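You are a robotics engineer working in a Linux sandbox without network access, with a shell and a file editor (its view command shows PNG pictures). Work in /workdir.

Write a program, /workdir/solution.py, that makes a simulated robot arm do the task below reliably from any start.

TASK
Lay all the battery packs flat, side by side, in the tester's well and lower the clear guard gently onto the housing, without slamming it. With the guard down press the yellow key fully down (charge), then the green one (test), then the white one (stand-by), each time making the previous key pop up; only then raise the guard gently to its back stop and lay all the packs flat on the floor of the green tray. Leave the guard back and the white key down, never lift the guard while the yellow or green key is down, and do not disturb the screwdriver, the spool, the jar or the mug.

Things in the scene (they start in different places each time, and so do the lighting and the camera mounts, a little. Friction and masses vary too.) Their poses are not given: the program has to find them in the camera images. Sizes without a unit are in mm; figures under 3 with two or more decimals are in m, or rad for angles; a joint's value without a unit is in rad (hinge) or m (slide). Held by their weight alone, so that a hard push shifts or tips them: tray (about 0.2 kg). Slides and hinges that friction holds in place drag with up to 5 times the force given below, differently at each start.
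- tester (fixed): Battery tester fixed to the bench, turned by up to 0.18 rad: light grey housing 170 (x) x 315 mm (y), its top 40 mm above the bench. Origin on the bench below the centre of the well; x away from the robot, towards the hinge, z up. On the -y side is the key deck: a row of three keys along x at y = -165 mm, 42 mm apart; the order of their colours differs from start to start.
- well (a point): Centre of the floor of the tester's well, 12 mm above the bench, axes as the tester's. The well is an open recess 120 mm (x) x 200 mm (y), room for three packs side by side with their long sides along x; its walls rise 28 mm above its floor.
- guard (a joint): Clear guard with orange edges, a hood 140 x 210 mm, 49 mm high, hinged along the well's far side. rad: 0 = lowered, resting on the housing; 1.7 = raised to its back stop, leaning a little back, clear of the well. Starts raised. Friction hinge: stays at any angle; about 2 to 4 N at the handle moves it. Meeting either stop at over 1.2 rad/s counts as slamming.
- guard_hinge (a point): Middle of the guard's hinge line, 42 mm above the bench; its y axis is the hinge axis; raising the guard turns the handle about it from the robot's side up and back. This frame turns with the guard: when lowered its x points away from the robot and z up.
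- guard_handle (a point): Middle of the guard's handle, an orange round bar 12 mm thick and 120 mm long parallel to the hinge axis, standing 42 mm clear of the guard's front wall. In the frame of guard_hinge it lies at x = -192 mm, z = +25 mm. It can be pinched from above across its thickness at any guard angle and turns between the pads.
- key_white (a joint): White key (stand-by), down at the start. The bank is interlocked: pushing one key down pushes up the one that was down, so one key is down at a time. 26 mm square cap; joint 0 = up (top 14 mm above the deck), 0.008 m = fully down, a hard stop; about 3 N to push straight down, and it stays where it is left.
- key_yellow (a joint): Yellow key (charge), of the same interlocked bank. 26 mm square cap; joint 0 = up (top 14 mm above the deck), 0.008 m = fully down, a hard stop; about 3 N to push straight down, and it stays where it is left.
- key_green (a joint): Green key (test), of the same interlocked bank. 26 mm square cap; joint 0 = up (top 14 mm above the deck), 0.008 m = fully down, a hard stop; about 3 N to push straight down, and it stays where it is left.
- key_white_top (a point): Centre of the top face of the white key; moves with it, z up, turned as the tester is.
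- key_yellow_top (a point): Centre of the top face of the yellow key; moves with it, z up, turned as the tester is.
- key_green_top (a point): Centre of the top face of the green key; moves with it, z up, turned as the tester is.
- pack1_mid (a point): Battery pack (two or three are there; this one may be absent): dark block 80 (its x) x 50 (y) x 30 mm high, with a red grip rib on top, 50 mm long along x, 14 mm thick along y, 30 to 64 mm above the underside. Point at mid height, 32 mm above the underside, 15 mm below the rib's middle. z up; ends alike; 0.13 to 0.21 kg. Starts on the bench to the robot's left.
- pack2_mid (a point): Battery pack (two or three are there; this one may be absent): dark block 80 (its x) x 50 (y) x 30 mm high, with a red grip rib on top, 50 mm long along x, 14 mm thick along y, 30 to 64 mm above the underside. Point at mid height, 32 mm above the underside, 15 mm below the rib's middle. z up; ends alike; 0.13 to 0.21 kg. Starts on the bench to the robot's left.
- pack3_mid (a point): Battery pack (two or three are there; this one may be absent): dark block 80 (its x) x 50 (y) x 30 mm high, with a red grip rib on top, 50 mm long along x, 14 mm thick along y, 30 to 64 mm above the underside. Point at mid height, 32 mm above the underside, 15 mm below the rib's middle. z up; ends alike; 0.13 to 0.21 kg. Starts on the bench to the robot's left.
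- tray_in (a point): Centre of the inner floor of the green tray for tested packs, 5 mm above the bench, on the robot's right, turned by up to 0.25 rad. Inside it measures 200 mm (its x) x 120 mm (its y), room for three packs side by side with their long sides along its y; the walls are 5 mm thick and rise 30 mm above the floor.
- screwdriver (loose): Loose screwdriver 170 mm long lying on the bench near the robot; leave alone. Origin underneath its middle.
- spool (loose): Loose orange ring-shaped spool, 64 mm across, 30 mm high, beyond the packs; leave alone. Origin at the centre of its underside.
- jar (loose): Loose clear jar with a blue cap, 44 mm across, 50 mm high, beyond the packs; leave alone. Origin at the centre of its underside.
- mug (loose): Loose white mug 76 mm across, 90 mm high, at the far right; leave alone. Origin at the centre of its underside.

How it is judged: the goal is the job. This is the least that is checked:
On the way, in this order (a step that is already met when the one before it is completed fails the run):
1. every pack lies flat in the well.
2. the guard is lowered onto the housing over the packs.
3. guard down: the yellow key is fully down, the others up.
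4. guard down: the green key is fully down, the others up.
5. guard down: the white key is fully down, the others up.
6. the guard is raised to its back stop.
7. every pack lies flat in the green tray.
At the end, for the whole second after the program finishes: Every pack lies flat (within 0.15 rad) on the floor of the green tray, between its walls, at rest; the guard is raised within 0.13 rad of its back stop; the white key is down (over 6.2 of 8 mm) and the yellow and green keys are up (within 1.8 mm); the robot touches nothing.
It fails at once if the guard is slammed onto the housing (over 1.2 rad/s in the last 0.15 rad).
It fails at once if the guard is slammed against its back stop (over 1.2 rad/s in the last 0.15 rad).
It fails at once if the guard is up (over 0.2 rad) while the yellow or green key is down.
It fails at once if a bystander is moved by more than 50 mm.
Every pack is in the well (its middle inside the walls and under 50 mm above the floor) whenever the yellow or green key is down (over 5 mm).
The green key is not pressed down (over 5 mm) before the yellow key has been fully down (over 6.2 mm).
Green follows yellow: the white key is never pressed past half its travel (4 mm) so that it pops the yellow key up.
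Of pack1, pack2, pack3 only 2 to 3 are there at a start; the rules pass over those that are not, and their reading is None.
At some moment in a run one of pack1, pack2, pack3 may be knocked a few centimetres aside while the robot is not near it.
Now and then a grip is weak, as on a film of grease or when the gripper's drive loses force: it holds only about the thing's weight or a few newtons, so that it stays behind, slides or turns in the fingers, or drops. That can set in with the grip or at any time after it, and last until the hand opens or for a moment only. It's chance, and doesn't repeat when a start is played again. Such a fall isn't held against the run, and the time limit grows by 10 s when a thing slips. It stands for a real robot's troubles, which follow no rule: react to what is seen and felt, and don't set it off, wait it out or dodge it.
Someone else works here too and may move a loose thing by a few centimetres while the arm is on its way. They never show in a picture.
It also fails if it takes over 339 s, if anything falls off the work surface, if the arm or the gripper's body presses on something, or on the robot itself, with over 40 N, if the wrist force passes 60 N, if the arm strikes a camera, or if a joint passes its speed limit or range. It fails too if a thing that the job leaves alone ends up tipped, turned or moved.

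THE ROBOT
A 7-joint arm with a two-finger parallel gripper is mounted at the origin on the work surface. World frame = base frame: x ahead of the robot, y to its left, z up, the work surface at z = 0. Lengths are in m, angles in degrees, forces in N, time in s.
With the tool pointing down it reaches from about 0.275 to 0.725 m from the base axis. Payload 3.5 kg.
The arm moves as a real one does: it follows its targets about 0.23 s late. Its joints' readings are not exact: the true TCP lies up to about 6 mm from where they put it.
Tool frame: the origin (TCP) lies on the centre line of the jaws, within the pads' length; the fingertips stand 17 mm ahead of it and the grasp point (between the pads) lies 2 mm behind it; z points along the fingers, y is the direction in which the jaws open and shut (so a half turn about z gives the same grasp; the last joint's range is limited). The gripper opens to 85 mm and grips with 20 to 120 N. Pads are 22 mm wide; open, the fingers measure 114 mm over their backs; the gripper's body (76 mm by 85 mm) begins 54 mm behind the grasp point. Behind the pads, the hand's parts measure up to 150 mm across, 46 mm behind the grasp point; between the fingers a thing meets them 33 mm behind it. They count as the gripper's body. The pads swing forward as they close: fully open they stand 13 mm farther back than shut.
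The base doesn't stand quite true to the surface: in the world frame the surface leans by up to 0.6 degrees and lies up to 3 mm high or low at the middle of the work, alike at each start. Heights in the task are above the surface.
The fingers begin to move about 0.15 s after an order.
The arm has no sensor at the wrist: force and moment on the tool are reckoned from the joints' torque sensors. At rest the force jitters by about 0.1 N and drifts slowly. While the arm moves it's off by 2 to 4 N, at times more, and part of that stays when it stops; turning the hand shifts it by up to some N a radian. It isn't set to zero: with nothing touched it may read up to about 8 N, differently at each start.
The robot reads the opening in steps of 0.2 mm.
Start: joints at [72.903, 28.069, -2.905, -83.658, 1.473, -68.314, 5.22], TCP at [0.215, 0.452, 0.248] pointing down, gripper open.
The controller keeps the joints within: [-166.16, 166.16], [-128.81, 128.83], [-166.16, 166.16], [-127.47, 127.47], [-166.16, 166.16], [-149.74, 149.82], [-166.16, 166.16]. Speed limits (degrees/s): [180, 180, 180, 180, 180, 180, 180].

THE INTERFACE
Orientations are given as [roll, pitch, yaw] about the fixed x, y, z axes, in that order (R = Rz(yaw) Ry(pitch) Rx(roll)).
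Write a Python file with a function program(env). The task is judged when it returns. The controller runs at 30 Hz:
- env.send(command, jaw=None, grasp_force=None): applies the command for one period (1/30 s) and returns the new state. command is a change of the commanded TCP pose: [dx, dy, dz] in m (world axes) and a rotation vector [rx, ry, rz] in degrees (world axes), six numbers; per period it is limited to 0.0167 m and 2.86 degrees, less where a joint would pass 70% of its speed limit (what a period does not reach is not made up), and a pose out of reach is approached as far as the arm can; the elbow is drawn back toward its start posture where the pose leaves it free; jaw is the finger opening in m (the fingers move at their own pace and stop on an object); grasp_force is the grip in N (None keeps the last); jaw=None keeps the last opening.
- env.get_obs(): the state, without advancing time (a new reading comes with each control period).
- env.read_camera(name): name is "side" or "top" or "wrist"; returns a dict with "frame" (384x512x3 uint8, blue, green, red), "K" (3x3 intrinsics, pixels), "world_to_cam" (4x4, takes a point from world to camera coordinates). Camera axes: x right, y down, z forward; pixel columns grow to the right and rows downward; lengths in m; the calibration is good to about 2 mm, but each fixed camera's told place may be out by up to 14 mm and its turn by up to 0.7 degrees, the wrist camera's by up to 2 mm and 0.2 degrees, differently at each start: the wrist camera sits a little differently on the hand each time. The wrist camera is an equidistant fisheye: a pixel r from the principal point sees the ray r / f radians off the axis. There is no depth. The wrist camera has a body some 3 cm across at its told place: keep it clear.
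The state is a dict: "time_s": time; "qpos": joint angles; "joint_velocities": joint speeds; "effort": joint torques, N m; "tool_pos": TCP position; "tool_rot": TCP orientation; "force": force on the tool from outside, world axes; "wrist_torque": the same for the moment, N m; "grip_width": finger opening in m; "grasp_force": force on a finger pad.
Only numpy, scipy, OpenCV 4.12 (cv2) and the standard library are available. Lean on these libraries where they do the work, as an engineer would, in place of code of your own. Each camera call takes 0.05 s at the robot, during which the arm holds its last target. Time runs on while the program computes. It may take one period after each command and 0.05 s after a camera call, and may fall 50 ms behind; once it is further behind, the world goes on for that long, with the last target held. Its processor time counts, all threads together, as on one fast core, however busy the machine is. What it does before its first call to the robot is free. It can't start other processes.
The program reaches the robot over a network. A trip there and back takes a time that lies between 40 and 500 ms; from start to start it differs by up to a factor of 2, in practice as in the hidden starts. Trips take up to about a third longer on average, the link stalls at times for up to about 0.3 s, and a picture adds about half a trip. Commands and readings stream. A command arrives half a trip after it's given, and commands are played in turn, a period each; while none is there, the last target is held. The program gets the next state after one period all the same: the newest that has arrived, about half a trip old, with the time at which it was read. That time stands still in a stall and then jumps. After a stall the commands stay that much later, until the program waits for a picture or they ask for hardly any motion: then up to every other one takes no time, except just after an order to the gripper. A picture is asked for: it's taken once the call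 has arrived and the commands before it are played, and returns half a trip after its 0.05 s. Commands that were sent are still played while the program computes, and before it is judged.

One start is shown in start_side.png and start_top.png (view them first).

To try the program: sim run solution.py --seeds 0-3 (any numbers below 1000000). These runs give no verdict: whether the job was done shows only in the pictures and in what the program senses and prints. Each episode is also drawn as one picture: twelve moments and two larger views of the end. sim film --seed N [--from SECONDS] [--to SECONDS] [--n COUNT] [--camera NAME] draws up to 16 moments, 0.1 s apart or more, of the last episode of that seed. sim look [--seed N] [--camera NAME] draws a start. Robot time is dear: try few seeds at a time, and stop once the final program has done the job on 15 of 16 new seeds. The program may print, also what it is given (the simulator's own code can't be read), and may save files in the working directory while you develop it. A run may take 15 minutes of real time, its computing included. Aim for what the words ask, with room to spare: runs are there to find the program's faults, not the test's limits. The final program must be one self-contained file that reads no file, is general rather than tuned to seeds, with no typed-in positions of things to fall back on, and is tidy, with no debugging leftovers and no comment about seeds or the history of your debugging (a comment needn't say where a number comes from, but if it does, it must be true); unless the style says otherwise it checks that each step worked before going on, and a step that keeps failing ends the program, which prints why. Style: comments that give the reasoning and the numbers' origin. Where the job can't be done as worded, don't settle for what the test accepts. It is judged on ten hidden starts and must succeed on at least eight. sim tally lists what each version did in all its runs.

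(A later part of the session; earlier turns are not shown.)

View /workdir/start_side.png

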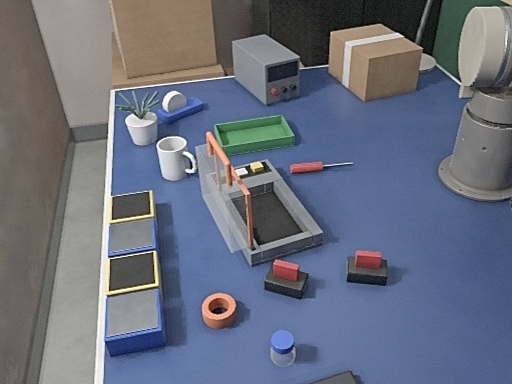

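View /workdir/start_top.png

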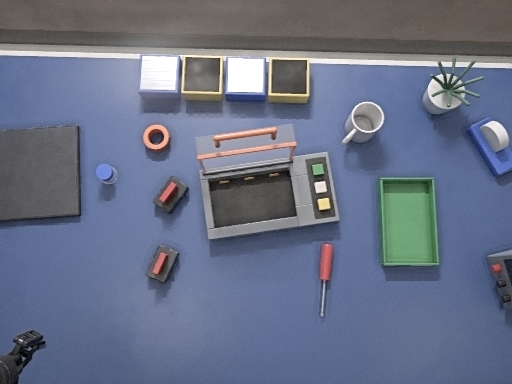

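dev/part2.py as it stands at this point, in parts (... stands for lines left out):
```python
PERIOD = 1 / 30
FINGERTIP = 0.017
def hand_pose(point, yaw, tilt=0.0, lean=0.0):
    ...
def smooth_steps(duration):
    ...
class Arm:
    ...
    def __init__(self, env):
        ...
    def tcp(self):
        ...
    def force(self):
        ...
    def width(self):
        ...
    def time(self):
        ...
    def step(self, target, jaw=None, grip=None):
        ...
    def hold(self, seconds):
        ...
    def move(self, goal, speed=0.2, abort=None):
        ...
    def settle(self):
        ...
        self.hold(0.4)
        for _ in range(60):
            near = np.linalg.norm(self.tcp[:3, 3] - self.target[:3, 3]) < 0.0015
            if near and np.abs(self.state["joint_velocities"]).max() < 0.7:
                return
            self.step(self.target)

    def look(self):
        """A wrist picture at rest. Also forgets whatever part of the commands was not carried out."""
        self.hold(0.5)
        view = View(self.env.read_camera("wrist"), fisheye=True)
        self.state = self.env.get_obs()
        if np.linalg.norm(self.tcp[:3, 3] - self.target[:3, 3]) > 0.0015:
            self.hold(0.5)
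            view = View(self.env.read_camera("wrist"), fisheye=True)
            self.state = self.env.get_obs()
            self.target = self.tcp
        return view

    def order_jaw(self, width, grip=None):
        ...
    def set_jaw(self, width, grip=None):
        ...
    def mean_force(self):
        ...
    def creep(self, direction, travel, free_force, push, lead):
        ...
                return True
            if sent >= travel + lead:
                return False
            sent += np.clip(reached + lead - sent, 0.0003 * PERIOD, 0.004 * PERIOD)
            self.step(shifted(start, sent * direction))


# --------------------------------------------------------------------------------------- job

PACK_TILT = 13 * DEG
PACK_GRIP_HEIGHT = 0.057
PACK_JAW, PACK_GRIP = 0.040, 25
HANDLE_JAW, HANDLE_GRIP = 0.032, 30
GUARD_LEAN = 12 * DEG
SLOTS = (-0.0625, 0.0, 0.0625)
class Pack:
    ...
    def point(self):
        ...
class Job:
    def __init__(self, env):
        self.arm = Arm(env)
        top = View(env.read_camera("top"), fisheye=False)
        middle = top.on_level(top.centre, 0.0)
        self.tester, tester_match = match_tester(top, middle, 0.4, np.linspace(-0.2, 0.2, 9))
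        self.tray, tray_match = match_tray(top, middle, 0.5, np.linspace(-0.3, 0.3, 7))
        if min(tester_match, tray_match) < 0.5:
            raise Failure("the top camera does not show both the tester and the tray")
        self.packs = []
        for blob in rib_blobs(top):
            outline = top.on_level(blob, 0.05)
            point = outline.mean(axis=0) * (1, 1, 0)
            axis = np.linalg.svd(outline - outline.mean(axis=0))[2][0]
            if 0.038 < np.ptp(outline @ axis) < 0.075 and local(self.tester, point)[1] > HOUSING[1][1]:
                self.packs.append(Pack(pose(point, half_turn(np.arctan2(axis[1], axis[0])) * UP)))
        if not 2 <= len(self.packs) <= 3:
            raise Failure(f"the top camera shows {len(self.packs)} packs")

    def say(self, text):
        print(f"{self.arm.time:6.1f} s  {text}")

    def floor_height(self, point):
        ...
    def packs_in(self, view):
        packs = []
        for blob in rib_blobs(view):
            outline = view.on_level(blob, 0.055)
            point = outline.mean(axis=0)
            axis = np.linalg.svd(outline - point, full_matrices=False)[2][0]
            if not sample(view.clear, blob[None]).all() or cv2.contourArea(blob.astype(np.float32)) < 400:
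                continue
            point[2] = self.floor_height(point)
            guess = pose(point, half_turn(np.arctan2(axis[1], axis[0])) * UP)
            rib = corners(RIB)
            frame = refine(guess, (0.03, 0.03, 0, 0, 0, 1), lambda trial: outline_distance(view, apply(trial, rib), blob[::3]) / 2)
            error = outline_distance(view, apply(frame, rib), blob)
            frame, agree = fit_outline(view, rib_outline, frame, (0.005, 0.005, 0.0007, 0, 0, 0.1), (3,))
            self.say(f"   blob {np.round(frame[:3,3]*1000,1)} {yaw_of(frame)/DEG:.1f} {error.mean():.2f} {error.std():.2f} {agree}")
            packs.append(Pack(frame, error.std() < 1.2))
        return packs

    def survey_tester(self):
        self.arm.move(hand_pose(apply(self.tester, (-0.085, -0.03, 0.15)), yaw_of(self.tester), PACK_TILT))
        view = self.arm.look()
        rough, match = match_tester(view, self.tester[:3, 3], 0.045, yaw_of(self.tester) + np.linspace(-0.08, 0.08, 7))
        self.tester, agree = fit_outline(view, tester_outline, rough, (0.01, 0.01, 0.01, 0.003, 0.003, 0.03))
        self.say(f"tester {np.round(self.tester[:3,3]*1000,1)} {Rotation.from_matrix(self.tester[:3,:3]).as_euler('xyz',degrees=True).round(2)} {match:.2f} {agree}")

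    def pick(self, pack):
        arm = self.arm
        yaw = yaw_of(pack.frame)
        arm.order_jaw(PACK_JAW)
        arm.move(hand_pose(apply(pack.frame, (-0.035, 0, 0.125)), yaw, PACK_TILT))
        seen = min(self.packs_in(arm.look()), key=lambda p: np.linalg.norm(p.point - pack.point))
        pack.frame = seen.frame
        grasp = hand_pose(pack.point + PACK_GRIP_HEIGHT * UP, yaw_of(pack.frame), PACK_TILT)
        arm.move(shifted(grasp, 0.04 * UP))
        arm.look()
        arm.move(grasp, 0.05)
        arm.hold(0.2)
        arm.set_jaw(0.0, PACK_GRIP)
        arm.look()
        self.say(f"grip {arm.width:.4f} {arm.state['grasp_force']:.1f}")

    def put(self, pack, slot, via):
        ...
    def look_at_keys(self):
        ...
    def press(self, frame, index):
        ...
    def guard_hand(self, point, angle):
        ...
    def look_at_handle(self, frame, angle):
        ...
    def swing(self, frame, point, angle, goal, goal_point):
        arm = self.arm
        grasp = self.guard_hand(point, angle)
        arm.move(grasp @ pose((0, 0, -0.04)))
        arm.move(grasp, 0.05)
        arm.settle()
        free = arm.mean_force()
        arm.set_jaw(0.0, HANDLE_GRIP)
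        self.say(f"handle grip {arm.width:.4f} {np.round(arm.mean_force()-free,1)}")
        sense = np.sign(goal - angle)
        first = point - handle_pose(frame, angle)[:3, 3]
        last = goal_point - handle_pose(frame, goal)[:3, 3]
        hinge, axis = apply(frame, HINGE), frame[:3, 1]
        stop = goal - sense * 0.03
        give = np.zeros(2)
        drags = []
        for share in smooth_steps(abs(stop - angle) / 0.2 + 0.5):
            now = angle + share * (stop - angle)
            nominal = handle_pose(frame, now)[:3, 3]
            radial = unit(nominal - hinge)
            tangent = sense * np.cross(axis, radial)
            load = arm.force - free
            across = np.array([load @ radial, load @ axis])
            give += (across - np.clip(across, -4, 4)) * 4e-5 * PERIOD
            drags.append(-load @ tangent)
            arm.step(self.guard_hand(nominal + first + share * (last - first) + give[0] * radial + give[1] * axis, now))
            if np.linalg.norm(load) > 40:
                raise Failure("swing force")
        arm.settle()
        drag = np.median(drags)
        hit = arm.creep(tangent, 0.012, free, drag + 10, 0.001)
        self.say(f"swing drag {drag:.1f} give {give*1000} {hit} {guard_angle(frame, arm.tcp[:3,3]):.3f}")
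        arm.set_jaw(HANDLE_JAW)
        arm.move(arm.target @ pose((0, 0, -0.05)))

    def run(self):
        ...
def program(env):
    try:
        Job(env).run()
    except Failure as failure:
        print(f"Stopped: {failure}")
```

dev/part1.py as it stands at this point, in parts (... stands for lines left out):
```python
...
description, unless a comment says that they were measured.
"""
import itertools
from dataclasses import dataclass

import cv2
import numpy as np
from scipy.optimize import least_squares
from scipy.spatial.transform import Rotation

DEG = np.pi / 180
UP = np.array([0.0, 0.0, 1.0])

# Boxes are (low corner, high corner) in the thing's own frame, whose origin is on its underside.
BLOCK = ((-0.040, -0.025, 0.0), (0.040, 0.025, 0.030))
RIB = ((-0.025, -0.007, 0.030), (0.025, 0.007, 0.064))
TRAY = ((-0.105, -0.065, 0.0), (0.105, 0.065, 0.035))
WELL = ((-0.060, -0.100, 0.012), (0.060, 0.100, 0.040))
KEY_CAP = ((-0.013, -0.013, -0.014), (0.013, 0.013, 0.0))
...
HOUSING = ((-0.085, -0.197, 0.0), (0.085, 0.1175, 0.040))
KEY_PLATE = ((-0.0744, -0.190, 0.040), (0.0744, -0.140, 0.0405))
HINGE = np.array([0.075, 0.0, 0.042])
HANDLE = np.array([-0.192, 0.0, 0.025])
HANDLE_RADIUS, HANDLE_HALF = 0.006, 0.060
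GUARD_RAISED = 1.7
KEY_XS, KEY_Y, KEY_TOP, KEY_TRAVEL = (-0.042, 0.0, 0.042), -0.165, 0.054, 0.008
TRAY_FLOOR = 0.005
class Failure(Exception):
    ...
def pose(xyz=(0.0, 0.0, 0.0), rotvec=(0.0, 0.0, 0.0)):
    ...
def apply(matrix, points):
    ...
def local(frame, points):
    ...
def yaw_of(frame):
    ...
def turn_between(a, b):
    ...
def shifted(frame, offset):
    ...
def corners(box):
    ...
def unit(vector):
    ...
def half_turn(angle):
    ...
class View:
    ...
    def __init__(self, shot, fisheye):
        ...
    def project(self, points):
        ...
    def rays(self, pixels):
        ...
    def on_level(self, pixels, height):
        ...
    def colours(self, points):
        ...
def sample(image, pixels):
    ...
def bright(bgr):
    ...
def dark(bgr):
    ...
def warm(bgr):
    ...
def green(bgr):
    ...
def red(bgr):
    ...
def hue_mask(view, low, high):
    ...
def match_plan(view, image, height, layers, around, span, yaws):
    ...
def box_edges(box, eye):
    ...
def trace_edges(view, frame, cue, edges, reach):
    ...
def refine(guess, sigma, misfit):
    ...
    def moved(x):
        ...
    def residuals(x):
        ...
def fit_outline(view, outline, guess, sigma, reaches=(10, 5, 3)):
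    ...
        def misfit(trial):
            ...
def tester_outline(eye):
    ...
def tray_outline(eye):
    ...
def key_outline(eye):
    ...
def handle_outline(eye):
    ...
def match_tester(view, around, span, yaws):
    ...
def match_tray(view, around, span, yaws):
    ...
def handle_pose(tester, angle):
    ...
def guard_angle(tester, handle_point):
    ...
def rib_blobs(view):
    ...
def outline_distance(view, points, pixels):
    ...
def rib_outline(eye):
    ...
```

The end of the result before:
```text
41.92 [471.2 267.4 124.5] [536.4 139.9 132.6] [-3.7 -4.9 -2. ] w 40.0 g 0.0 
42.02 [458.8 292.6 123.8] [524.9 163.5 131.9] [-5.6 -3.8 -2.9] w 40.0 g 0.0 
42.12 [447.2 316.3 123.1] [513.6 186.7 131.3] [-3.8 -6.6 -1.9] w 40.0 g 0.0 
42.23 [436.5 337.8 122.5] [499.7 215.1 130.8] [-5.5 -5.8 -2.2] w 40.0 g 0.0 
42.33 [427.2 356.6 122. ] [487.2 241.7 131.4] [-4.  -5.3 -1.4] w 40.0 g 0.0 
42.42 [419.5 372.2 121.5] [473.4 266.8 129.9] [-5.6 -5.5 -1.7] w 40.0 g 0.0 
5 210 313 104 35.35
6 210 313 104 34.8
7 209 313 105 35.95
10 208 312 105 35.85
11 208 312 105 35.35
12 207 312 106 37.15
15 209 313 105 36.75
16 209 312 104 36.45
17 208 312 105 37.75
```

```bash
cd /workdir; python3 - <<'E'
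s=open('dev/part2.py').read()
head=s[:s.index("# --------------------------------------------------------------------------------------- job")]
head=head.replace('''        self.hold(0.5)
        view = View(self.env.read_camera("wrist"), fisheye=True)
        self.state = self.env.get_obs()
        if np.linalg.norm(self.tcp[:3, 3] - self.target[:3, 3]) > 0.0015:
            self.hold(0.5)
            view = View(self.env.read_camera("wrist"), fisheye=True)
            self.state = self.env.get_obs()
            self.target = self.tcp
        return view
''','''        self.hold(0.5)
        view = self.snapshot()
        if np.linalg.norm(self.tcp[:3, 3] - self.target[:3, 3]) > 0.002:
            self.hold(0.7)
            view = self.snapshot()
            self.target = self.tcp
        return view
''').replace('''    def look(self):''','''    def snapshot(self):
        view = View(self.env.read_camera("wrist"), fisheye=True)
        self.state = self.env.get_obs()
        return view

    def look(self):''')
open('dev/part2.py','w').write(head)
s=open('dev/part1.py').read()
s=s.replace("from scipy.optimize import least_squares","from scipy.optimize import least_squares, linear_sum_assignment")
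open('dev/part1.py','w').write(s)
E
cat > dev/part3.py <<'E'
# --------------------------------------------------------------------------------------- job

WELL_BAY, TRAY_BAY = "well", "tray"
BAY_HALF = np.array([0.060, 0.100])
SLOTS = (-0.0625, 0.0, 0.0625)
SLOT_X = -0.004
PACK_TILT, WELL_TILT = 13 * DEG, 18 * DEG
GRIP_HEIGHT = 0.057
LOOK_HEIGHT = 0.125
PACK_JAW, PACK_GRIP = 0.040, 25
HANDLE_JAW, HANDLE_GRIP = 0.032, 30
GUARD_LEAN = 12 * DEG
TRIES = 4


@dataclass(eq=False)
class Pack:
    frame: np.ndarray
    flat: bool = True

    @property
    def point(self):
        return self.frame[:3, 3]


class Dropped(Exception):
    """The pack is no longer between the fingers."""


def principal_axis(points):
    axis = np.linalg.svd(points - points.mean(axis=0), full_matrices=False)[2][0]
    return axis, half_turn(np.arctan2(axis[1], axis[0]))


class Job:
    def __init__(self, env):
        self.arm = Arm(env)
        top = View(env.read_camera("top"), fisheye=False)
        middle = top.on_level(top.centre, 0.0)
        self.tester, tester_match = match_tester(top, middle, 0.4, np.linspace(-0.2, 0.2, 9))
        self.tray, tray_match = match_tray(top, middle, 0.5, np.linspace(-0.3, 0.3, 7))
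        if min(tester_match, tray_match) < 0.5:
            raise Failure("the top camera does not show both the tester and the tray")
        self.packs = []
        for blob in rib_blobs(top):
            outline = top.on_level(blob, 0.05)
            point = outline.mean(axis=0) * (1, 1, 0)
            axis, yaw = principal_axis(outline)
            if 0.038 < np.ptp(outline @ axis) < 0.075 and local(self.tester, point)[1] > HOUSING[1][1]:
                self.packs.append(Pack(pose(point, yaw * UP)))
        if not 2 <= len(self.packs) <= 3:
            raise Failure(f"the top camera shows {len(self.packs)} packs")
        self.deck = None
        self.keys = None
        self.handle_stops = {}

    def say(self, text):
        print(f"{self.arm.time:6.1f} s  {text}")

    # ---- where things are

    def floor(self, bay):
        if bay == WELL_BAY:
            return self.tester @ pose((0.0, 0.0, WELL[0][2]))
        return self.tray @ pose((0.0, 0.0, TRAY_FLOOR), -np.pi / 2 * UP)

    def bay_at(self, point):
        for bay in (WELL_BAY, TRAY_BAY):
            if np.all(np.abs(local(self.floor(bay), point)[:2]) < BAY_HALF):
                return bay
        return None

    def on_ground(self, point):
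        bay = self.bay_at(point)
        if bay is None:
            return np.array([point[0], point[1], self.tester[2, 3]])
        return apply(self.floor(bay), local(self.floor(bay), point) * (1, 1, 0))

    def footprint(self, pack, bay):
        return local(self.floor(bay), apply(pack.frame, corners(BLOCK)))[:, :2]

    def lies_in(self, pack, bay):
        return pack.flat and bool(np.all(np.abs(self.footprint(pack, bay)) < BAY_HALF + 0.005))

    def flat_packs(self, view):
        frames = []
        for blob in rib_blobs(view):
            if not 400 < cv2.contourArea(blob.astype(np.float32)) < 6000:
                continue
            outline = view.on_level(blob, 0.055)
            frame = pose(outline.mean(axis=0), principal_axis(outline)[1] * UP)
            for _ in range(2):
                frame[:3, 3] = self.on_ground(frame[:3, 3])
                frame = refine(frame, (0.03, 0.03, 0, 0, 0, 1), lambda trial: outline_distance(view, apply(trial, corners(RIB)), blob[::3]) / 2)
            error = outline_distance(view, apply(frame, corners(RIB)), blob)
            if error.std() < 1.3 and abs(error.mean()) < 1.8:
                frame, agree = fit_outline(view, rib_outline, frame, (0.005, 0.005, 0.0007, 0, 0, 0.1), (3,))
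                if agree >= 18:
                    frames.append(frame)
                DBG(f"   blob {np.round(frame[:3,3]*1000,1)} {yaw_of(frame)/DEG:.1f} {error.mean():.2f} {error.std():.2f} {agree}")
        return frames

    def update_packs(self, view, held=None):
        packs, frames = [pack for pack in self.packs if pack is not held], self.flat_packs(view)
        if not frames:
            return []
        gaps = np.array([[np.linalg.norm(frame[:2, 3] - pack.point[:2]) for frame in frames] for pack in packs])
        seen = []
        for i, j in zip(*linear_sum_assignment(np.minimum(gaps, 0.1) ** 2)):
            if gaps[i, j] < 0.1:
                packs[i].frame, packs[i].flat = frames[j], True
                seen.append(packs[i])
        return seen

    def locate_tester(self, view):
        yaws = yaw_of(self.tester) + np.linspace(-0.08, 0.08, 7)
        rough, match = match_tester(view, self.tester[:3, 3], 0.045, yaws)
        self.tester, agree = fit_outline(view, tester_outline, rough, (0.01, 0.01, 0.01, 0.003, 0.003, 0.03))
        DBG(f"tester {np.round(self.tester[:3,3]*1000,1)} {Rotation.from_matrix(self.tester[:3,:3]).as_euler('xyz',degrees=True).round(2)} {match:.2f} {agree}")
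        return agree > 200

    def locate_tray(self, view):
        rough, match = match_tray(view, self.tray[:3, 3], 0.07, np.linspace(-0.5, 0.5, 21))
        tray, agree = fit_outline(view, tray_outline, rough, (0.01, 0.01, 0.01, 0.002, 0.002, 0.03))
        DBG(f"tray {np.round(tray[:3,3]*1000,1)} {Rotation.from_matrix(tray[:3,:3]).as_euler('xyz',degrees=True).round(2)} {match:.2f} {agree}")
        if match > 0.5:
            self.tray = tray
        return agree > 100

    def travel(self, goal, speed=0.2, abort=None):
        ends = [self.arm.target, goal]
        spots = [local(self.tester, end[:3, 3]) for end in ends]
        same_side = spots[0][1] * spots[1][1] > 0 and min(abs(spot[1]) for spot in spots) > 0.17
        path = []
        for end, (x, y, z) in zip(ends, spots):
            if not same_side and x > 0.01 and abs(y) > 0.12:
                path.append(shifted(end, apply(self.tester, (0.0, y, z)) - end[:3, 3]))
        return all(self.arm.move(point, speed, abort) for point in path + [goal])

    def view_bay(self, bay, abort=None):
        floor = self.floor(bay)
        self.travel(hand_pose(apply(floor, (-0.085, -0.025, 0.135)), yaw_of(floor), PACK_TILT), abort=abort)
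        return self.arm.look()

    def survey(self, bay, held=None):
        for _ in range(TRIES):
            view = self.view_bay(bay)
            if bay == WELL_BAY or self.locate_tray(view):
                break
        else:
            raise Failure("the tray cannot be made out")
        seen = self.update_packs(view, held)
        for pack in self.packs:
            if pack is not held and pack not in seen and self.bay_at(pack.point) == bay:
                pack.flat = False

    def free_slot(self, bay, pack):
        taken = [self.footprint(other, bay)[:, 1] for other in self.packs
                 if other is not pack and self.bay_at(other.point) == bay]
        room = BLOCK[1][1] + 0.005
        for slot in SLOTS:
            for y in slot + np.array([0.0, 0.003, -0.003, 0.006, -0.006]):
                if all(y - room > span.max() or y + room < span.min() for span in taken):
                    return self.floor(bay) @ pose((SLOT_X, y, 0.0))
        return None

    # ---- packs

    def grasp_pose(self, frame, tilt):
        point = frame[:3, 3]
        natural = np.arctan2(point[1], point[0]) * 0.8
        return hand_pose(point + GRIP_HEIGHT * UP, natural + half_turn(yaw_of(frame) - natural), tilt)

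    def pick(self, pack):
        arm = self.arm
        tilt = WELL_TILT if self.bay_at(pack.point) == WELL_BAY else PACK_TILT
        arm.order_jaw(PACK_JAW)
        grasp = self.grasp_pose(pack.frame, tilt)
        back = -0.04 * unit(grasp[:3, 0] * (1, 1, 0))
        self.travel(shifted(grasp, back + (LOOK_HEIGHT - GRIP_HEIGHT) * UP))
        if pack not in self.update_packs(arm.look()):
            pack.flat = False
            return False
        grasp = self.grasp_pose(pack.frame, tilt)
        arm.move(shifted(grasp, 0.045 * UP))
        before = pack.point
        if pack in self.update_packs(arm.look()):
            DBG(f"   second look {np.round((pack.point-before)*1000,1)}")
            if np.linalg.norm(pack.point - before) > 0.008:
                return False
        else:
            DBG("   second look failed")
        arm.move(self.grasp_pose(pack.frame, tilt), 0.05)
        arm.hold(0.2)
        arm.set_jaw(0.0, PACK_GRIP)
        DBG(f"   grip {arm.width:.4f} {arm.state['grasp_force']:.1f}")
        if not 0.011 < arm.width < 0.017:
            self.let_go()
            return False
        self.tilt = tilt
        self.rib_ends = self.held_rib(arm.snapshot())
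        return True

    def let_go(self):
        self.arm.set_jaw(PACK_JAW)
        self.arm.move(shifted(self.arm.target, (LOOK_HEIGHT - GRIP_HEIGHT) * UP))

    def lost_grip(self):
        return self.arm.width < 0.007

    def held_rib(self, view):
        along = np.arange(-0.05, 0.0501, 0.0004)
        line = np.outer(along, (1, 0, 0)) - (RIB[1][2] - GRIP_HEIGHT) * UP
        line = apply(self.arm.tcp @ pose(rotvec=(0.0, -self.tilt, 0.0)), line)
        gaps = along[sample(hue_mask(view, -40, 5), view.project(line)[None])[0] == 0]
        return np.array([gaps[gaps <= 0].max(initial=along[0]), gaps[gaps >= 0].min(initial=along[-1])])

    def has_slipped(self, view):
        if self.lost_grip():
            raise Dropped
        ends = self.held_rib(view)
        DBG(f"   in hand {np.round((ends-self.rib_ends)*1000,1)} g {self.arm.state['grasp_force']:.1f}")
        return np.abs(ends - self.rib_ends).max() > 0.002

    def carry_height(self, pack, goal):
        path = np.linspace(pack.point, goal, 30)[:, :2]
        tops = [apply(self.tester, (0.0, 0.0, KEY_TOP))[2]]
        for other in self.packs:
            if other is not pack and np.linalg.norm(path - other.point[:2], axis=1).min() < 0.1:
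                inside = self.bay_at(other.point) is not None
                if not inside or np.linalg.norm(path - other.point[:2], axis=1).min() < 0.052:
                    tops.append(other.point[2] + RIB[1][2])
        return max(tops) + 0.012

    def hover(self, place, height):
        goal = self.grasp_pose(place, self.tilt)
        goal[2, 3] = height + GRIP_HEIGHT
        if not self.travel(goal, 0.15, self.lost_grip):
            raise Dropped
        return self.arm.look()

    def set_down(self, pack, place, slipped):
        arm = self.arm
        margin = 0.030 if slipped else 0.004
        if not arm.move(shifted(self.grasp_pose(place, self.tilt), margin * UP), 0.06, self.lost_grip):
            raise Dropped
        arm.settle()
        touched = arm.creep(-UP, margin + 0.004, arm.mean_force(), 5, 0.0011 if slipped else 0.0008)
        DBG(f"   put {touched} {(arm.tcp[2,3]-place[2,3]-GRIP_HEIGHT)*1000:.1f}")
        pack.frame = place
        self.let_go()

    def transfer(self, pack, bay):
        arm = self.arm
        if not self.pick(pack):
            return
        source, slot = pack.frame, self.free_slot(bay, pack)
        height = self.carry_height(pack, self.floor(bay)[:3, 3] if slot is None else slot[:3, 3])
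        try:
            arm.move(shifted(arm.target, (height + GRIP_HEIGHT - arm.target[2, 3]) * UP), 0.1, self.lost_grip)
            arm.hold(0.3)
            slipped = self.has_slipped(arm.snapshot())
            if slipped or slot is None:
                self.say("the pack has slipped in the fingers: putting it back to grip it afresh")
                self.set_down(pack, source, slipped)
                return
            view = self.hover(slot, height)
            slipped = self.has_slipped(view)
            if not self.bay_unchanged(bay, view, pack):
                self.say(f"something has moved at the {bay}")
                arm.move(shifted(arm.target, 0.02 * UP), abort=self.lost_grip)
                self.survey(bay, pack)
                slot = self.free_slot(bay, pack)
                blocked = slot is None or not all(other.flat for other in self.packs)
                if blocked:
                    self.say("no room: putting the pack back in order to make some")
                    slot = source
                view = self.hover(slot, max(height, self.floor(bay)[2, 3] + RIB[1][2] + 0.012))
                slipped = self.has_slipped(view)
            self.set_down(pack, slot, slipped)
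            self.say(f"laid a pack down {'in the ' + self.bay_at(pack.point) if self.bay_at(pack.point) else 'on the bench'}")
        except Dropped:
            self.say("dropped the pack")
            pack.frame, pack.flat = pose(self.on_ground(arm.tcp[:3, 3]), yaw_of(arm.tcp) * UP), False
            arm.order_jaw(PACK_JAW)
            arm.move(shifted(arm.target, max(0.0, 0.16 - arm.target[2, 3]) * UP))

    def bay_unchanged(self, bay, view, held):
        if bay == TRAY_BAY:
            tray, agree = fit_outline(view, tray_outline, self.tray, (0.003, 0.003, 0, 0, 0, 0.02), (5, 3))
            DBG(f"   tray again {np.round((tray[:3,3]-self.tray[:3,3])*1000,1)} {agree}")
            if agree < 60 or np.linalg.norm(tray[:3, 3] - self.tray[:3, 3]) > 0.004:
                return False
        for pack in self.packs:
            if pack is not held and self.bay_at(pack.point) == bay:
                frame, agree = fit_outline(view, rib_outline, pack.frame, (0.003, 0.003, 0, 0, 0, 0.05), (6, 3))
                DBG(f"   neighbour {np.round(local(pack.frame, frame[:3,3])*1000,1)} {agree}")
                if agree < 22 or abs(local(pack.frame, frame[:3, 3])[1]) > 0.004:
                    return False
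        return True

    def recover(self, pack):
        self.arm.order_jaw(PACK_JAW)
        grasp = self.grasp_pose(pack.frame, PACK_TILT)
        self.travel(shifted(grasp, -0.07 * unit(grasp[:3, 0] * (1, 1, 0)) + 0.11 * UP))
        if pack in self.update_packs(self.arm.look()):
            return
        raise Failure("pack not flat")

    def next_pack(self, bay):
        doubtful = [pack for pack in self.packs if not pack.flat]
        waiting = [pack for pack in self.packs if not self.lies_in(pack, bay)]
        if doubtful or not waiting:
            return doubtful[0] if doubtful else None
        floor = self.floor(bay)
        pack = min(waiting, key=lambda pack: np.linalg.norm(pack.point - floor[:3, 3]))
        if self.free_slot(bay, pack) is not None:
            return pack
        inside = [pack for pack in self.packs if pack not in waiting]
        return max(inside, key=lambda pack: min(np.abs(self.footprint(pack, bay)[:, 1] - slot).max() for slot in SLOTS))

    def fill(self, bay):
        for _ in range(len(self.packs) + 9):
            pack = self.next_pack(bay)
            if pack is None:
                self.survey(bay)
                if self.next_pack(bay) is None:
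                    self.say(f"all {len(self.packs)} packs lie flat in the {bay}")
                    return
            elif pack.flat:
                self.transfer(pack, bay)
            else:
                self.recover(pack)
        raise Failure(f"the packs could not all be laid in the {bay}")

    # ---- keys

    def look_at_keys(self):
        self.travel(hand_pose(apply(self.tester, (-0.10, -0.13, 0.13)), yaw_of(self.tester) - np.pi / 2))
        view = self.arm.look()
        frame, agree = fit_outline(view, tester_outline, self.tester, (0.004, 0.004, 0.004, 0, 0, 0.01), (7, 4, 3))
        if agree < 80:
            raise Failure("the key deck cannot be made out")
        self.deck = frame
        if self.keys is None:
            patch = [(a, KEY_Y + b, 0.05) for a in (-0.005, 0.0, 0.005) for b in (-0.005, 0.0, 0.005)]
            colours = np.median(view.colours(apply(frame, [np.add(patch, (x, 0.0, 0.0)) for x in KEY_XS])), axis=1)
            greenest = int(np.argmax(green(colours)))
            white, yellow = sorted({0, 1, 2} - {greenest}, key=lambda i: warm(colours[i]))
            self.keys = {"yellow": KEY_XS[yellow], "green": KEY_XS[greenest], "white": KEY_XS[white]}
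            DBG(f"{self.keys} {green(colours).round(2)} {warm(colours).round(2)}")
        depths = {}
        for name, x in self.keys.items():
            halfway = frame @ pose((x, KEY_Y, KEY_TOP - KEY_TRAVEL / 2))
            top, _ = fit_outline(view, key_outline, halfway, (0, 0, 0.01, 0, 0, 0), (5, 3))
            depths[name] = KEY_TOP - local(frame, top[:3, 3])[2]
        DBG(f"keys {np.round((frame[:3,3]-self.tester[:3,3])*1000,1)} {agree} { {k: round(float(v)*1000,1) for k,v in depths.items()} }")
        return [name for name, depth in depths.items() if depth > 0.005]

    def press(self, name):
        arm = self.arm
        for attempt in range(TRIES):
            top = hand_pose(apply(self.deck, (self.keys[name], KEY_Y, KEY_TOP + FINGERTIP)), yaw_of(self.deck) - np.pi / 2)
            arm.move(shifted(top, 0.025 * UP))
            arm.move(shifted(top, 0.005 * UP))
            arm.settle()
            free = arm.mean_force()
            arm.move(shifted(top, -0.003 * UP), 0.008)
            arm.settle()
            drag = arm.mean_force()[2] - free[2]
            stopped = arm.creep(-UP, 0.009, free, min(max(drag + 10, 20) + 5 * attempt, 35), 0.0008)
            DBG(f"press drag {drag:.1f} {stopped} depth {(top[2,3]-arm.tcp[2,3])*1000:.1f}")
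            arm.move(shifted(top, 0.04 * UP))
            if self.look_at_keys() == [name] and stopped:
                self.say(f"the {name} key is down, the others are up")
                return
        raise Failure(f"the {name} key does not stay down alone")

    # ---- guard

    def guard_hand(self, point, angle):
        return hand_pose(point, yaw_of(self.deck) - np.pi / 2, lean=GUARD_LEAN * angle / GUARD_RAISED)

    def find_handle(self, angle):
        for _ in range(TRIES):
            self.arm.move(self.guard_hand(handle_pose(self.deck, angle)[:3, 3], angle) @ pose((-0.03, 0.0, -0.065)))
            view = self.arm.look()
            view.clear[:] = 1
            angles = np.linspace(-0.03, GUARD_RAISED + 0.03, 177)
            bars = [(HANDLE[0], y, HANDLE[2]) for y in np.linspace(-0.06, 0.06, 13)]
            bars += [(-0.145, y, 0.004) for y in np.linspace(-0.1, 0.1, 13)]
            points = np.array([apply(self.deck @ pose(HINGE, (0.0, a, 0.0)), bars) for a in angles])
            scores = np.convolve(sample(hue_mask(view, 6, 32), view.project(points)).mean(axis=1), np.ones(3) / 3, "same")
            seen = angles[np.argmax(scores)]
            guess = handle_pose(self.deck, seen)
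            handle, agree = fit_outline(view, handle_outline, guess, (0.01, 0.01, 0.01, 0, 0, 0.01), (14, 6, 3))
            DBG(f"handle scan {seen:.2f} {scores.max():.2f} {np.round(local(guess, handle[:3,3])*1000,1)} {agree} angle {guard_angle(self.deck, handle[:3,3]):.3f}")
            if agree > 40 and abs(seen - angle) < 0.15:
                return handle[:3, 3]
            angle = np.clip(seen, 0.0, GUARD_RAISED)
        raise Failure("the guard's handle cannot be made out")

    def swing(self, point, goal):
        arm, deck = self.arm, self.deck
        angle = guard_angle(deck, point)
        grasp = self.guard_hand(point, angle)
        arm.move(grasp @ pose((0.0, 0.0, -0.04)))
        arm.move(grasp, 0.05)
        arm.settle()
        free = arm.mean_force()
        arm.set_jaw(0.0, HANDLE_GRIP)
        DBG(f"handle grip {arm.width:.4f} {np.round(arm.mean_force()-free,1)}")
        sense = np.sign(goal - angle)
        first = point - handle_pose(deck, angle)[:3, 3]
        last = self.handle_stops[goal] - handle_pose(deck, goal)[:3, 3]
        hinge, axis = apply(deck, HINGE), deck[:3, 1]
        short = angle + sense * max(abs(goal - angle) - 0.025, 0.0)
        give, drags, stopped = np.zeros(2), [], False
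        for share in smooth_steps(abs(short - angle) / 0.2 + 0.5):
            now = angle + share * (short - angle)
            nominal = handle_pose(deck, now)[:3, 3]
            radial = unit(nominal - hinge)
            tangent = sense * np.cross(axis, radial)
            load = arm.force - free
            if not 0.007 < arm.width < 0.017 or np.linalg.norm(load) > 38:
                self.say("the handle has slipped or binds: letting go")
                DBG(f"{arm.width} {load}")
                break
            across = np.array([load @ radial, load @ axis])
            give += (across - np.clip(across, -4, 4)) * 4e-5 * PERIOD
            drags.append(-load @ tangent)
            arm.step(self.guard_hand(nominal + first + share * (last - first) + give[0] * radial + give[1] * axis, now))
        else:
            arm.settle()
            stopped = arm.creep(tangent, 0.012, free, np.median(drags) + 10, 0.001)
            DBG(f"swing drag {np.median(drags):.1f} give {give*1000} {stopped} {guard_angle(deck, arm.tcp[:3,3]):.3f}")
        reached = guard_angle(deck, arm.tcp[:3, 3])
        arm.set_jaw(HANDLE_JAW)
        arm.move(arm.target @ pose((0.0, 0.0, -0.05)))
        return np.clip(reached, 0.0, GUARD_RAISED), stopped

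    def move_guard(self, start, goal):
        self.arm.order_jaw(HANDLE_JAW)
        point = self.find_handle(start)
        if start == GUARD_RAISED:
            self.handle_stops = {GUARD_RAISED: point, 0.0: handle_pose(self.deck, 0.0)[:3, 3]}
        for _ in range(TRIES):
            angle, stopped = self.swing(point, goal)
            point = self.find_handle(angle)
            if stopped and np.linalg.norm(point - self.handle_stops[goal]) < 0.008:
                self.say("the guard is " + ("raised" if goal else "down"))
                return
        raise Failure("the guard does not reach its stop")

    def clear_of_guard(self):
        self.arm.move(self.guard_hand(apply(self.deck, (-0.02, -0.03, 0.30)), 1.0))

    def run(self):
        if not any(self.locate_tester(self.view_bay(WELL_BAY)) for _ in range(TRIES)):
            raise Failure("the tester cannot be made out")
        self.fill(WELL_BAY)
        self.look_at_keys()
        self.clear_of_guard()
        self.move_guard(GUARD_RAISED, 0.0)
        self.arm.order_jaw(0.0, 60)
        self.look_at_keys()
        for name in ("yellow", "green", "white"):
            self.press(name)
        self.move_guard(0.0, GUARD_RAISED)
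        self.clear_of_guard()
        self.survey(TRAY_BAY)
        self.fill(TRAY_BAY)
        self.say("done")


def program(env):
    try:
        Job(env).run()
    except Failure as failure:
        print(f"Stopped: {failure}")
E
cat > dev/build.sh <<'E'
cd /workdir; cat dev/part1.py dev/part2.py dev/part3.py > dev/sol.py; echo "DBG=print" >> dev/sol.py; cat dev/sol.py dev/rec.py > dev/run.py
E
sh dev/build.sh; time sim run dev/run.py --seeds 1-2
```

```text
seed 1: stopped at 339.01 s: out of time (339.01 s, 0.38 s of it while the program computed)
  peaks (forces smoothed over 0.04 s; joint_speed as a share of its limit): {'wrist_N': 36.0, 'joint_speed': 0.27}; upsets: ['pack2 knocked at 42.9 s']
  printed:
    REC /workdir/data/run_81885.pkl
    tester [588.9  44.   -0.6] [ 0.03 -0.16 -0.82] 0.69 421
       blob [554.  273.6  -0.7] 17.7 -0.26 0.63 46
       blob [553.7 272.2  -0.6] 20.2 -0.77 0.64 12
       second look failed
       grip 0.0134 27.3
       in hand [ 0.4 -0.4] g 26.6
       in hand [-0.4 -0.4] g 26.6
       put True -0.6
      20.9 s  laid a pack down in the well
       blob [429.8 262.8  -0.8] 22.0 -0.52 0.60 39
       blob [ 4.565e+02  3.925e+02 -4.000e-01] 13.8 0.04 0.77 37
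       blob [428.8 259.6  -0.6] 25.3 -1.30 1.20 12
       blob [456.1 392.3  -0.8] 13.2 -0.47 0.70 45
       second look failed
       grip 0.0136 25.7
       in hand [0.4 0.4] g 25.3
       in hand [-0.8  0.4] g 25.3
       neighbour [ 0.6  2.1 -0. ] 17
      31.5 s  something has moved at the well
       blob [585.2 -16.4  11.4] -1.6 0.50 0.64 46
       in hand [-0.4  0.4] g 25.3
       put True -1.2
      41.5 s  laid a pack down in the well
       blob [455.8 391.6  -0.6] 12.1 -0.36 0.51 43
       blob [454.9 389.8  -0.6] 15.7 -0.57 0.70 14
       second look failed
       grip 0.0134 26.6
       in hand [0.4 0. ] g 26.0
       in hand [0.  0.4] g 26.0
       neighbour [0. 0. 0.] 0
      52.4 s  something has moved at the well
       blob [573.1  76.9  11. ] 0.6 0.20 0.83 30
       blob [585.3 -16.5  11.2] -1.4 0.48 0.71 46
      54.6 s  no room: putting the pack back in order to make some
       in hand [0.  0.8] g 25.9
       put True 0.5
      64.0 s  laid a pack down on the bench
       blob [572.5  75.7  11.2] -1.5 -0.32 0.47 36
       blob [585.  -15.8  11.3] -0.9 0.08 0.42 45
       blob [571.8  76.5  11.4] -2.8 -0.50 0.65 12
       blob [584.9 -15.9  11.4] -0.6 0.03 0.45 23
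       second look failed
       grip 0.0134 27.3
       in hand [2.  0.4] g 26.9
       in hand [ 1.6 -0.4] g 26.9
       neighbour [-0.4 -0.4  0. ] 14
      72.9 s  something has moved at the well
       blob [585.4 -16.5  11.1] -1.0 0.54 0.72 46
       in hand [1.2 0. ] g 26.8
       put True -0.6
      83.6 s  laid a pack down in the well
       blob [456.  393.1  -0.7] 11.9 -0.46 0.50 40
       blob [455.4 391.9  -0.6] 14.2 -0.43 0.62 14
       second look failed
       grip 0.0134 28.6
       in hand [0.4 0. ] g 27.9
       in hand [0. 0.] g 27.9
       neighbour [ 0.3  2.3 -0. ] 15
      94.6 s  something has moved at the well
       blob [585.2 -16.4  11.3] -1.4 0.75 0.79 46
       blob [586.5  45.8  11.5] -1.4 1.05 0.85 45
       in hand [0.  1.2] g 27.9
       put True -0.8
     104.5 s  laid a pack down in the well
       blob [585.2 -16.3  11.4] -1.6 0.20 0.50 44
       blob [587.3 108.4  11.2] -0.2 0.32 1.09 37
       blob [586.7  45.8  11.4] -0.8 1.12 0.75 46
     106.3 s  all 3 packs lie flat in the well
    {'yellow': 0.0, 'green': -0.042, 'white': 0.042} [ 0.49 -0.04  0.03] [-0.05  0.25  0.  ]
    keys [ 2.4 -2.1  0.2] 173 {'yellow': 2.2, 'green': 3.8, 'white': 9.1}
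    handle scan 1.62 0.86 [1.4 0.  0.1] 73 angle 1.627
    handle grip 0.0108 [-2.8  0.1 -1.6]
    swing drag 9.1 give [2.02181095 0.1661097 ] False -0.021
    handle scan -0.02 0.54 [-2.5  1.4  5.3] 75 angle 0.005
    handle grip 0.0108 [-9.   1.9 11.3]
    swing drag 10.0 give [0.13282145 0.        ] True 0.001
    handle scan -0.02 0.54 [-2.6  1.5  4.9] 74 angle 0.003
     146.9 s  the guard is down
    keys [ 2.6 -2.2 -0.1] 162 {'yellow': 2.0, 'green': 2.7, 'white': 8.8}
    press drag 1.6 True depth 8.3
    keys [ 2.6 -2.1 -0.1] 160 {'yellow': 9.2, 'green': 2.7, 'white': 2.0}
     162.7 s  the yellow key is down, the others are up
    press drag 2.3 True depth 8.3
    keys [ 2.7 -2.  -0.3] 161 {'yellow': 2.1, 'green': 11.3, 'white': 1.4}
     174.4 s  the green key is down, the others are up
    press drag 1.2 True depth 8.4
    keys [ 2.7 -2.1 -0.1] 161 {'yellow': 2.1, 'green': 3.1, 'white': 9.0}
     188.8 s  the white key is down, the others are up
    handle scan -0.02 0.54 [-2.9  1.2  5.2] 74 angle 0.004
    handle grip 0.0108 [-6.8  1.1  7.8]
    swing drag 8.7 give [0.49760617 0.        ] False 1.662
    handle scan 1.69 0.95 [-1.7  0.3  0.4] 67 angle 1.681
    handle grip 0.0108 [-12.9  -0.9   8.9]
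    swing drag 14.6 give [0.04901283 0.        ] False 1.663
    handle scan 1.68 0.97 [-1.3  0.3  0.2] 66 angle 1.673
    handle grip 0.0108 [-1.8 -0.4 -1.3]
seed 2: ran (328.16 s, 0.15 s of it while the program computed)
  peaks (forces smoothed over 0.04 s; joint_speed as a share of its limit): {'wrist_N': 33.15, 'joint_speed': 0.33}; upsets: ['pack1 was moved 19 mm at 5.7 s', 'pack2 knocked at 53.5 s']
  printed:
    REC /workdir/data/run_63503.pkl
    tester [579.2  38.3  -1. ] [-0.06 -0.16 -6.69] 0.67 367
       blob [599.8 228.7  -0.9] 29.5 0.26 0.62 46
       blob [599.5 227.8  -1. ] 31.5 -0.99 0.81 11
       second look failed
       grip 0.0134 28.0
       in hand [0.8 0.4] g 27.2
       in hand [-2.  0.] g 27.2
       put True -0.3
      18.6 s  laid a pack down in the well
       blob [419.  238.   -1.2] -32.8 -0.31 0.62 34
       blob [419.3 237.8  -1.1] -34.1 -0.55 0.65 29
       blob [420.2 238.4  -1. ] -33.6 -1.10 0.99 13
       second look failed
       grip 0.0134 26.3
      28.6 s  dropped the pack
       blob [418.  237.1  -1.2] -33.8 -0.86 1.06 34
       blob [418.2 237.   -1. ] -34.8 -0.63 0.59 33
       blob [418.6 237.5  -1. ] -34.2 -1.55 1.06 16
       second look failed
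       grip 0.0134 27.0
       in hand [ 0.  -0.4] g 26.5
       in hand [ 1.6 -0.4] g 26.4
       neighbour [ 0.1  0.7 -0. ] 13
      39.2 s  something has moved at the well
       blob [568.4 -22.8  11.3] -7.0 0.50 0.62 46
       in hand [ 1.2 -0.4] g 26.4
       put True -0.3
      49.8 s  laid a pack down in the well
       blob [568.5 -22.8  11.3] -6.9 0.44 0.67 46
       blob [577.7  38.5  10.9] -5.5 0.29 0.77 43
      51.3 s  all 2 packs lie flat in the well
    {'yellow': 0.042, 'green': -0.042, 'white': 0.0} [ 0.53  0.   -0.06] [-0.06  0.    0.25]
    keys [1.2 0.1 0. ] 174 {'yellow': 1.7, 'green': 3.6, 'white': 8.9}
    handle scan 1.62 0.92 [ 2.2  0.1 -0.5] 75 angle 1.632
    handle grip 0.0108 [-1.6 -0.2  1.3]
    swing drag 8.5 give [1.53364747 0.        ] False -0.029
    handle scan -0.01 0.85 [-2.7  1.4  4.1] 70 angle 0.009
    handle grip 0.0108 [-3.1  0.1  4. ]
    swing drag 6.2 give [0.01066286 0.        ] True 0.007
    handle scan 0.01 0.83 [-3.2  1.4 -0.1] 71 angle 0.007
      89.8 s  the guard is down
    keys [ 1.5  0.1 -0.3] 160 {'yellow': 1.6, 'green': 2.3, 'white': 8.9}
    press drag 3.7 True depth 8.1
    keys [ 1.5  0.2 -0.2] 158 {'yellow': 9.2, 'green': 2.5, 'white': 1.7}
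     102.8 s  the yellow key is down, the others are up
    press drag 3.5 True depth 8.0
    keys [ 1.6  0.2 -0.4] 160 {'yellow': 1.6, 'green': 10.7, 'white': 1.5}
     112.6 s  the green key is down, the others are up
    press drag 2.6 True depth 8.0
    keys [ 1.6  0.2 -0.3] 161 {'yellow': 1.7, 'green': 2.7, 'white': 9.1}
     123.8 s  the white key is down, the others are up
    handle scan -0.02 0.82 [-2.9  0.9  5.9] 72 angle 0.008
    handle grip 0.0108 [ 1.3 -0.8  1.5]
    swing drag 8.2 give [ 0.17787226 -0.18574002] False 1.669
    handle scan 1.66 0.92 [2.8 0.5 3.1] 65 angle 1.670
    handle grip 0.0108 [-1.7  0.4  0.7]
    swing drag 1.8 give [0.02642112 0.        ] True 1.672
    handle scan 1.67 0.92 [1.8 0.4 1.7] 65 angle 1.677
    handle grip 0.0108 [-5.1  1.5  3.3]
    swing drag 6.8 give [0.02888756 0.00020126] False 1.675
    handle scan 1.67 0.92 [1.6 0.5 4.4] 65 angle 1.673
    handle grip 0.0108 [-5.7  1.   4.5]
    swing drag 6.4 give [0.04224645 0.        ] True 1.670
    handle scan 1.67 0.92 [1.8 0.4 3.1] 65 angle 1.675
    Stopped: the guard does not reach its stop
seed 1 drawn, picture: /workdir/pics/film_50_1.png
seed 2 drawn, picture: /workdir/pics/film_50_2.png
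2 run

real	12m2.983s
user	0m0.034s
sys	0m0.013s
```

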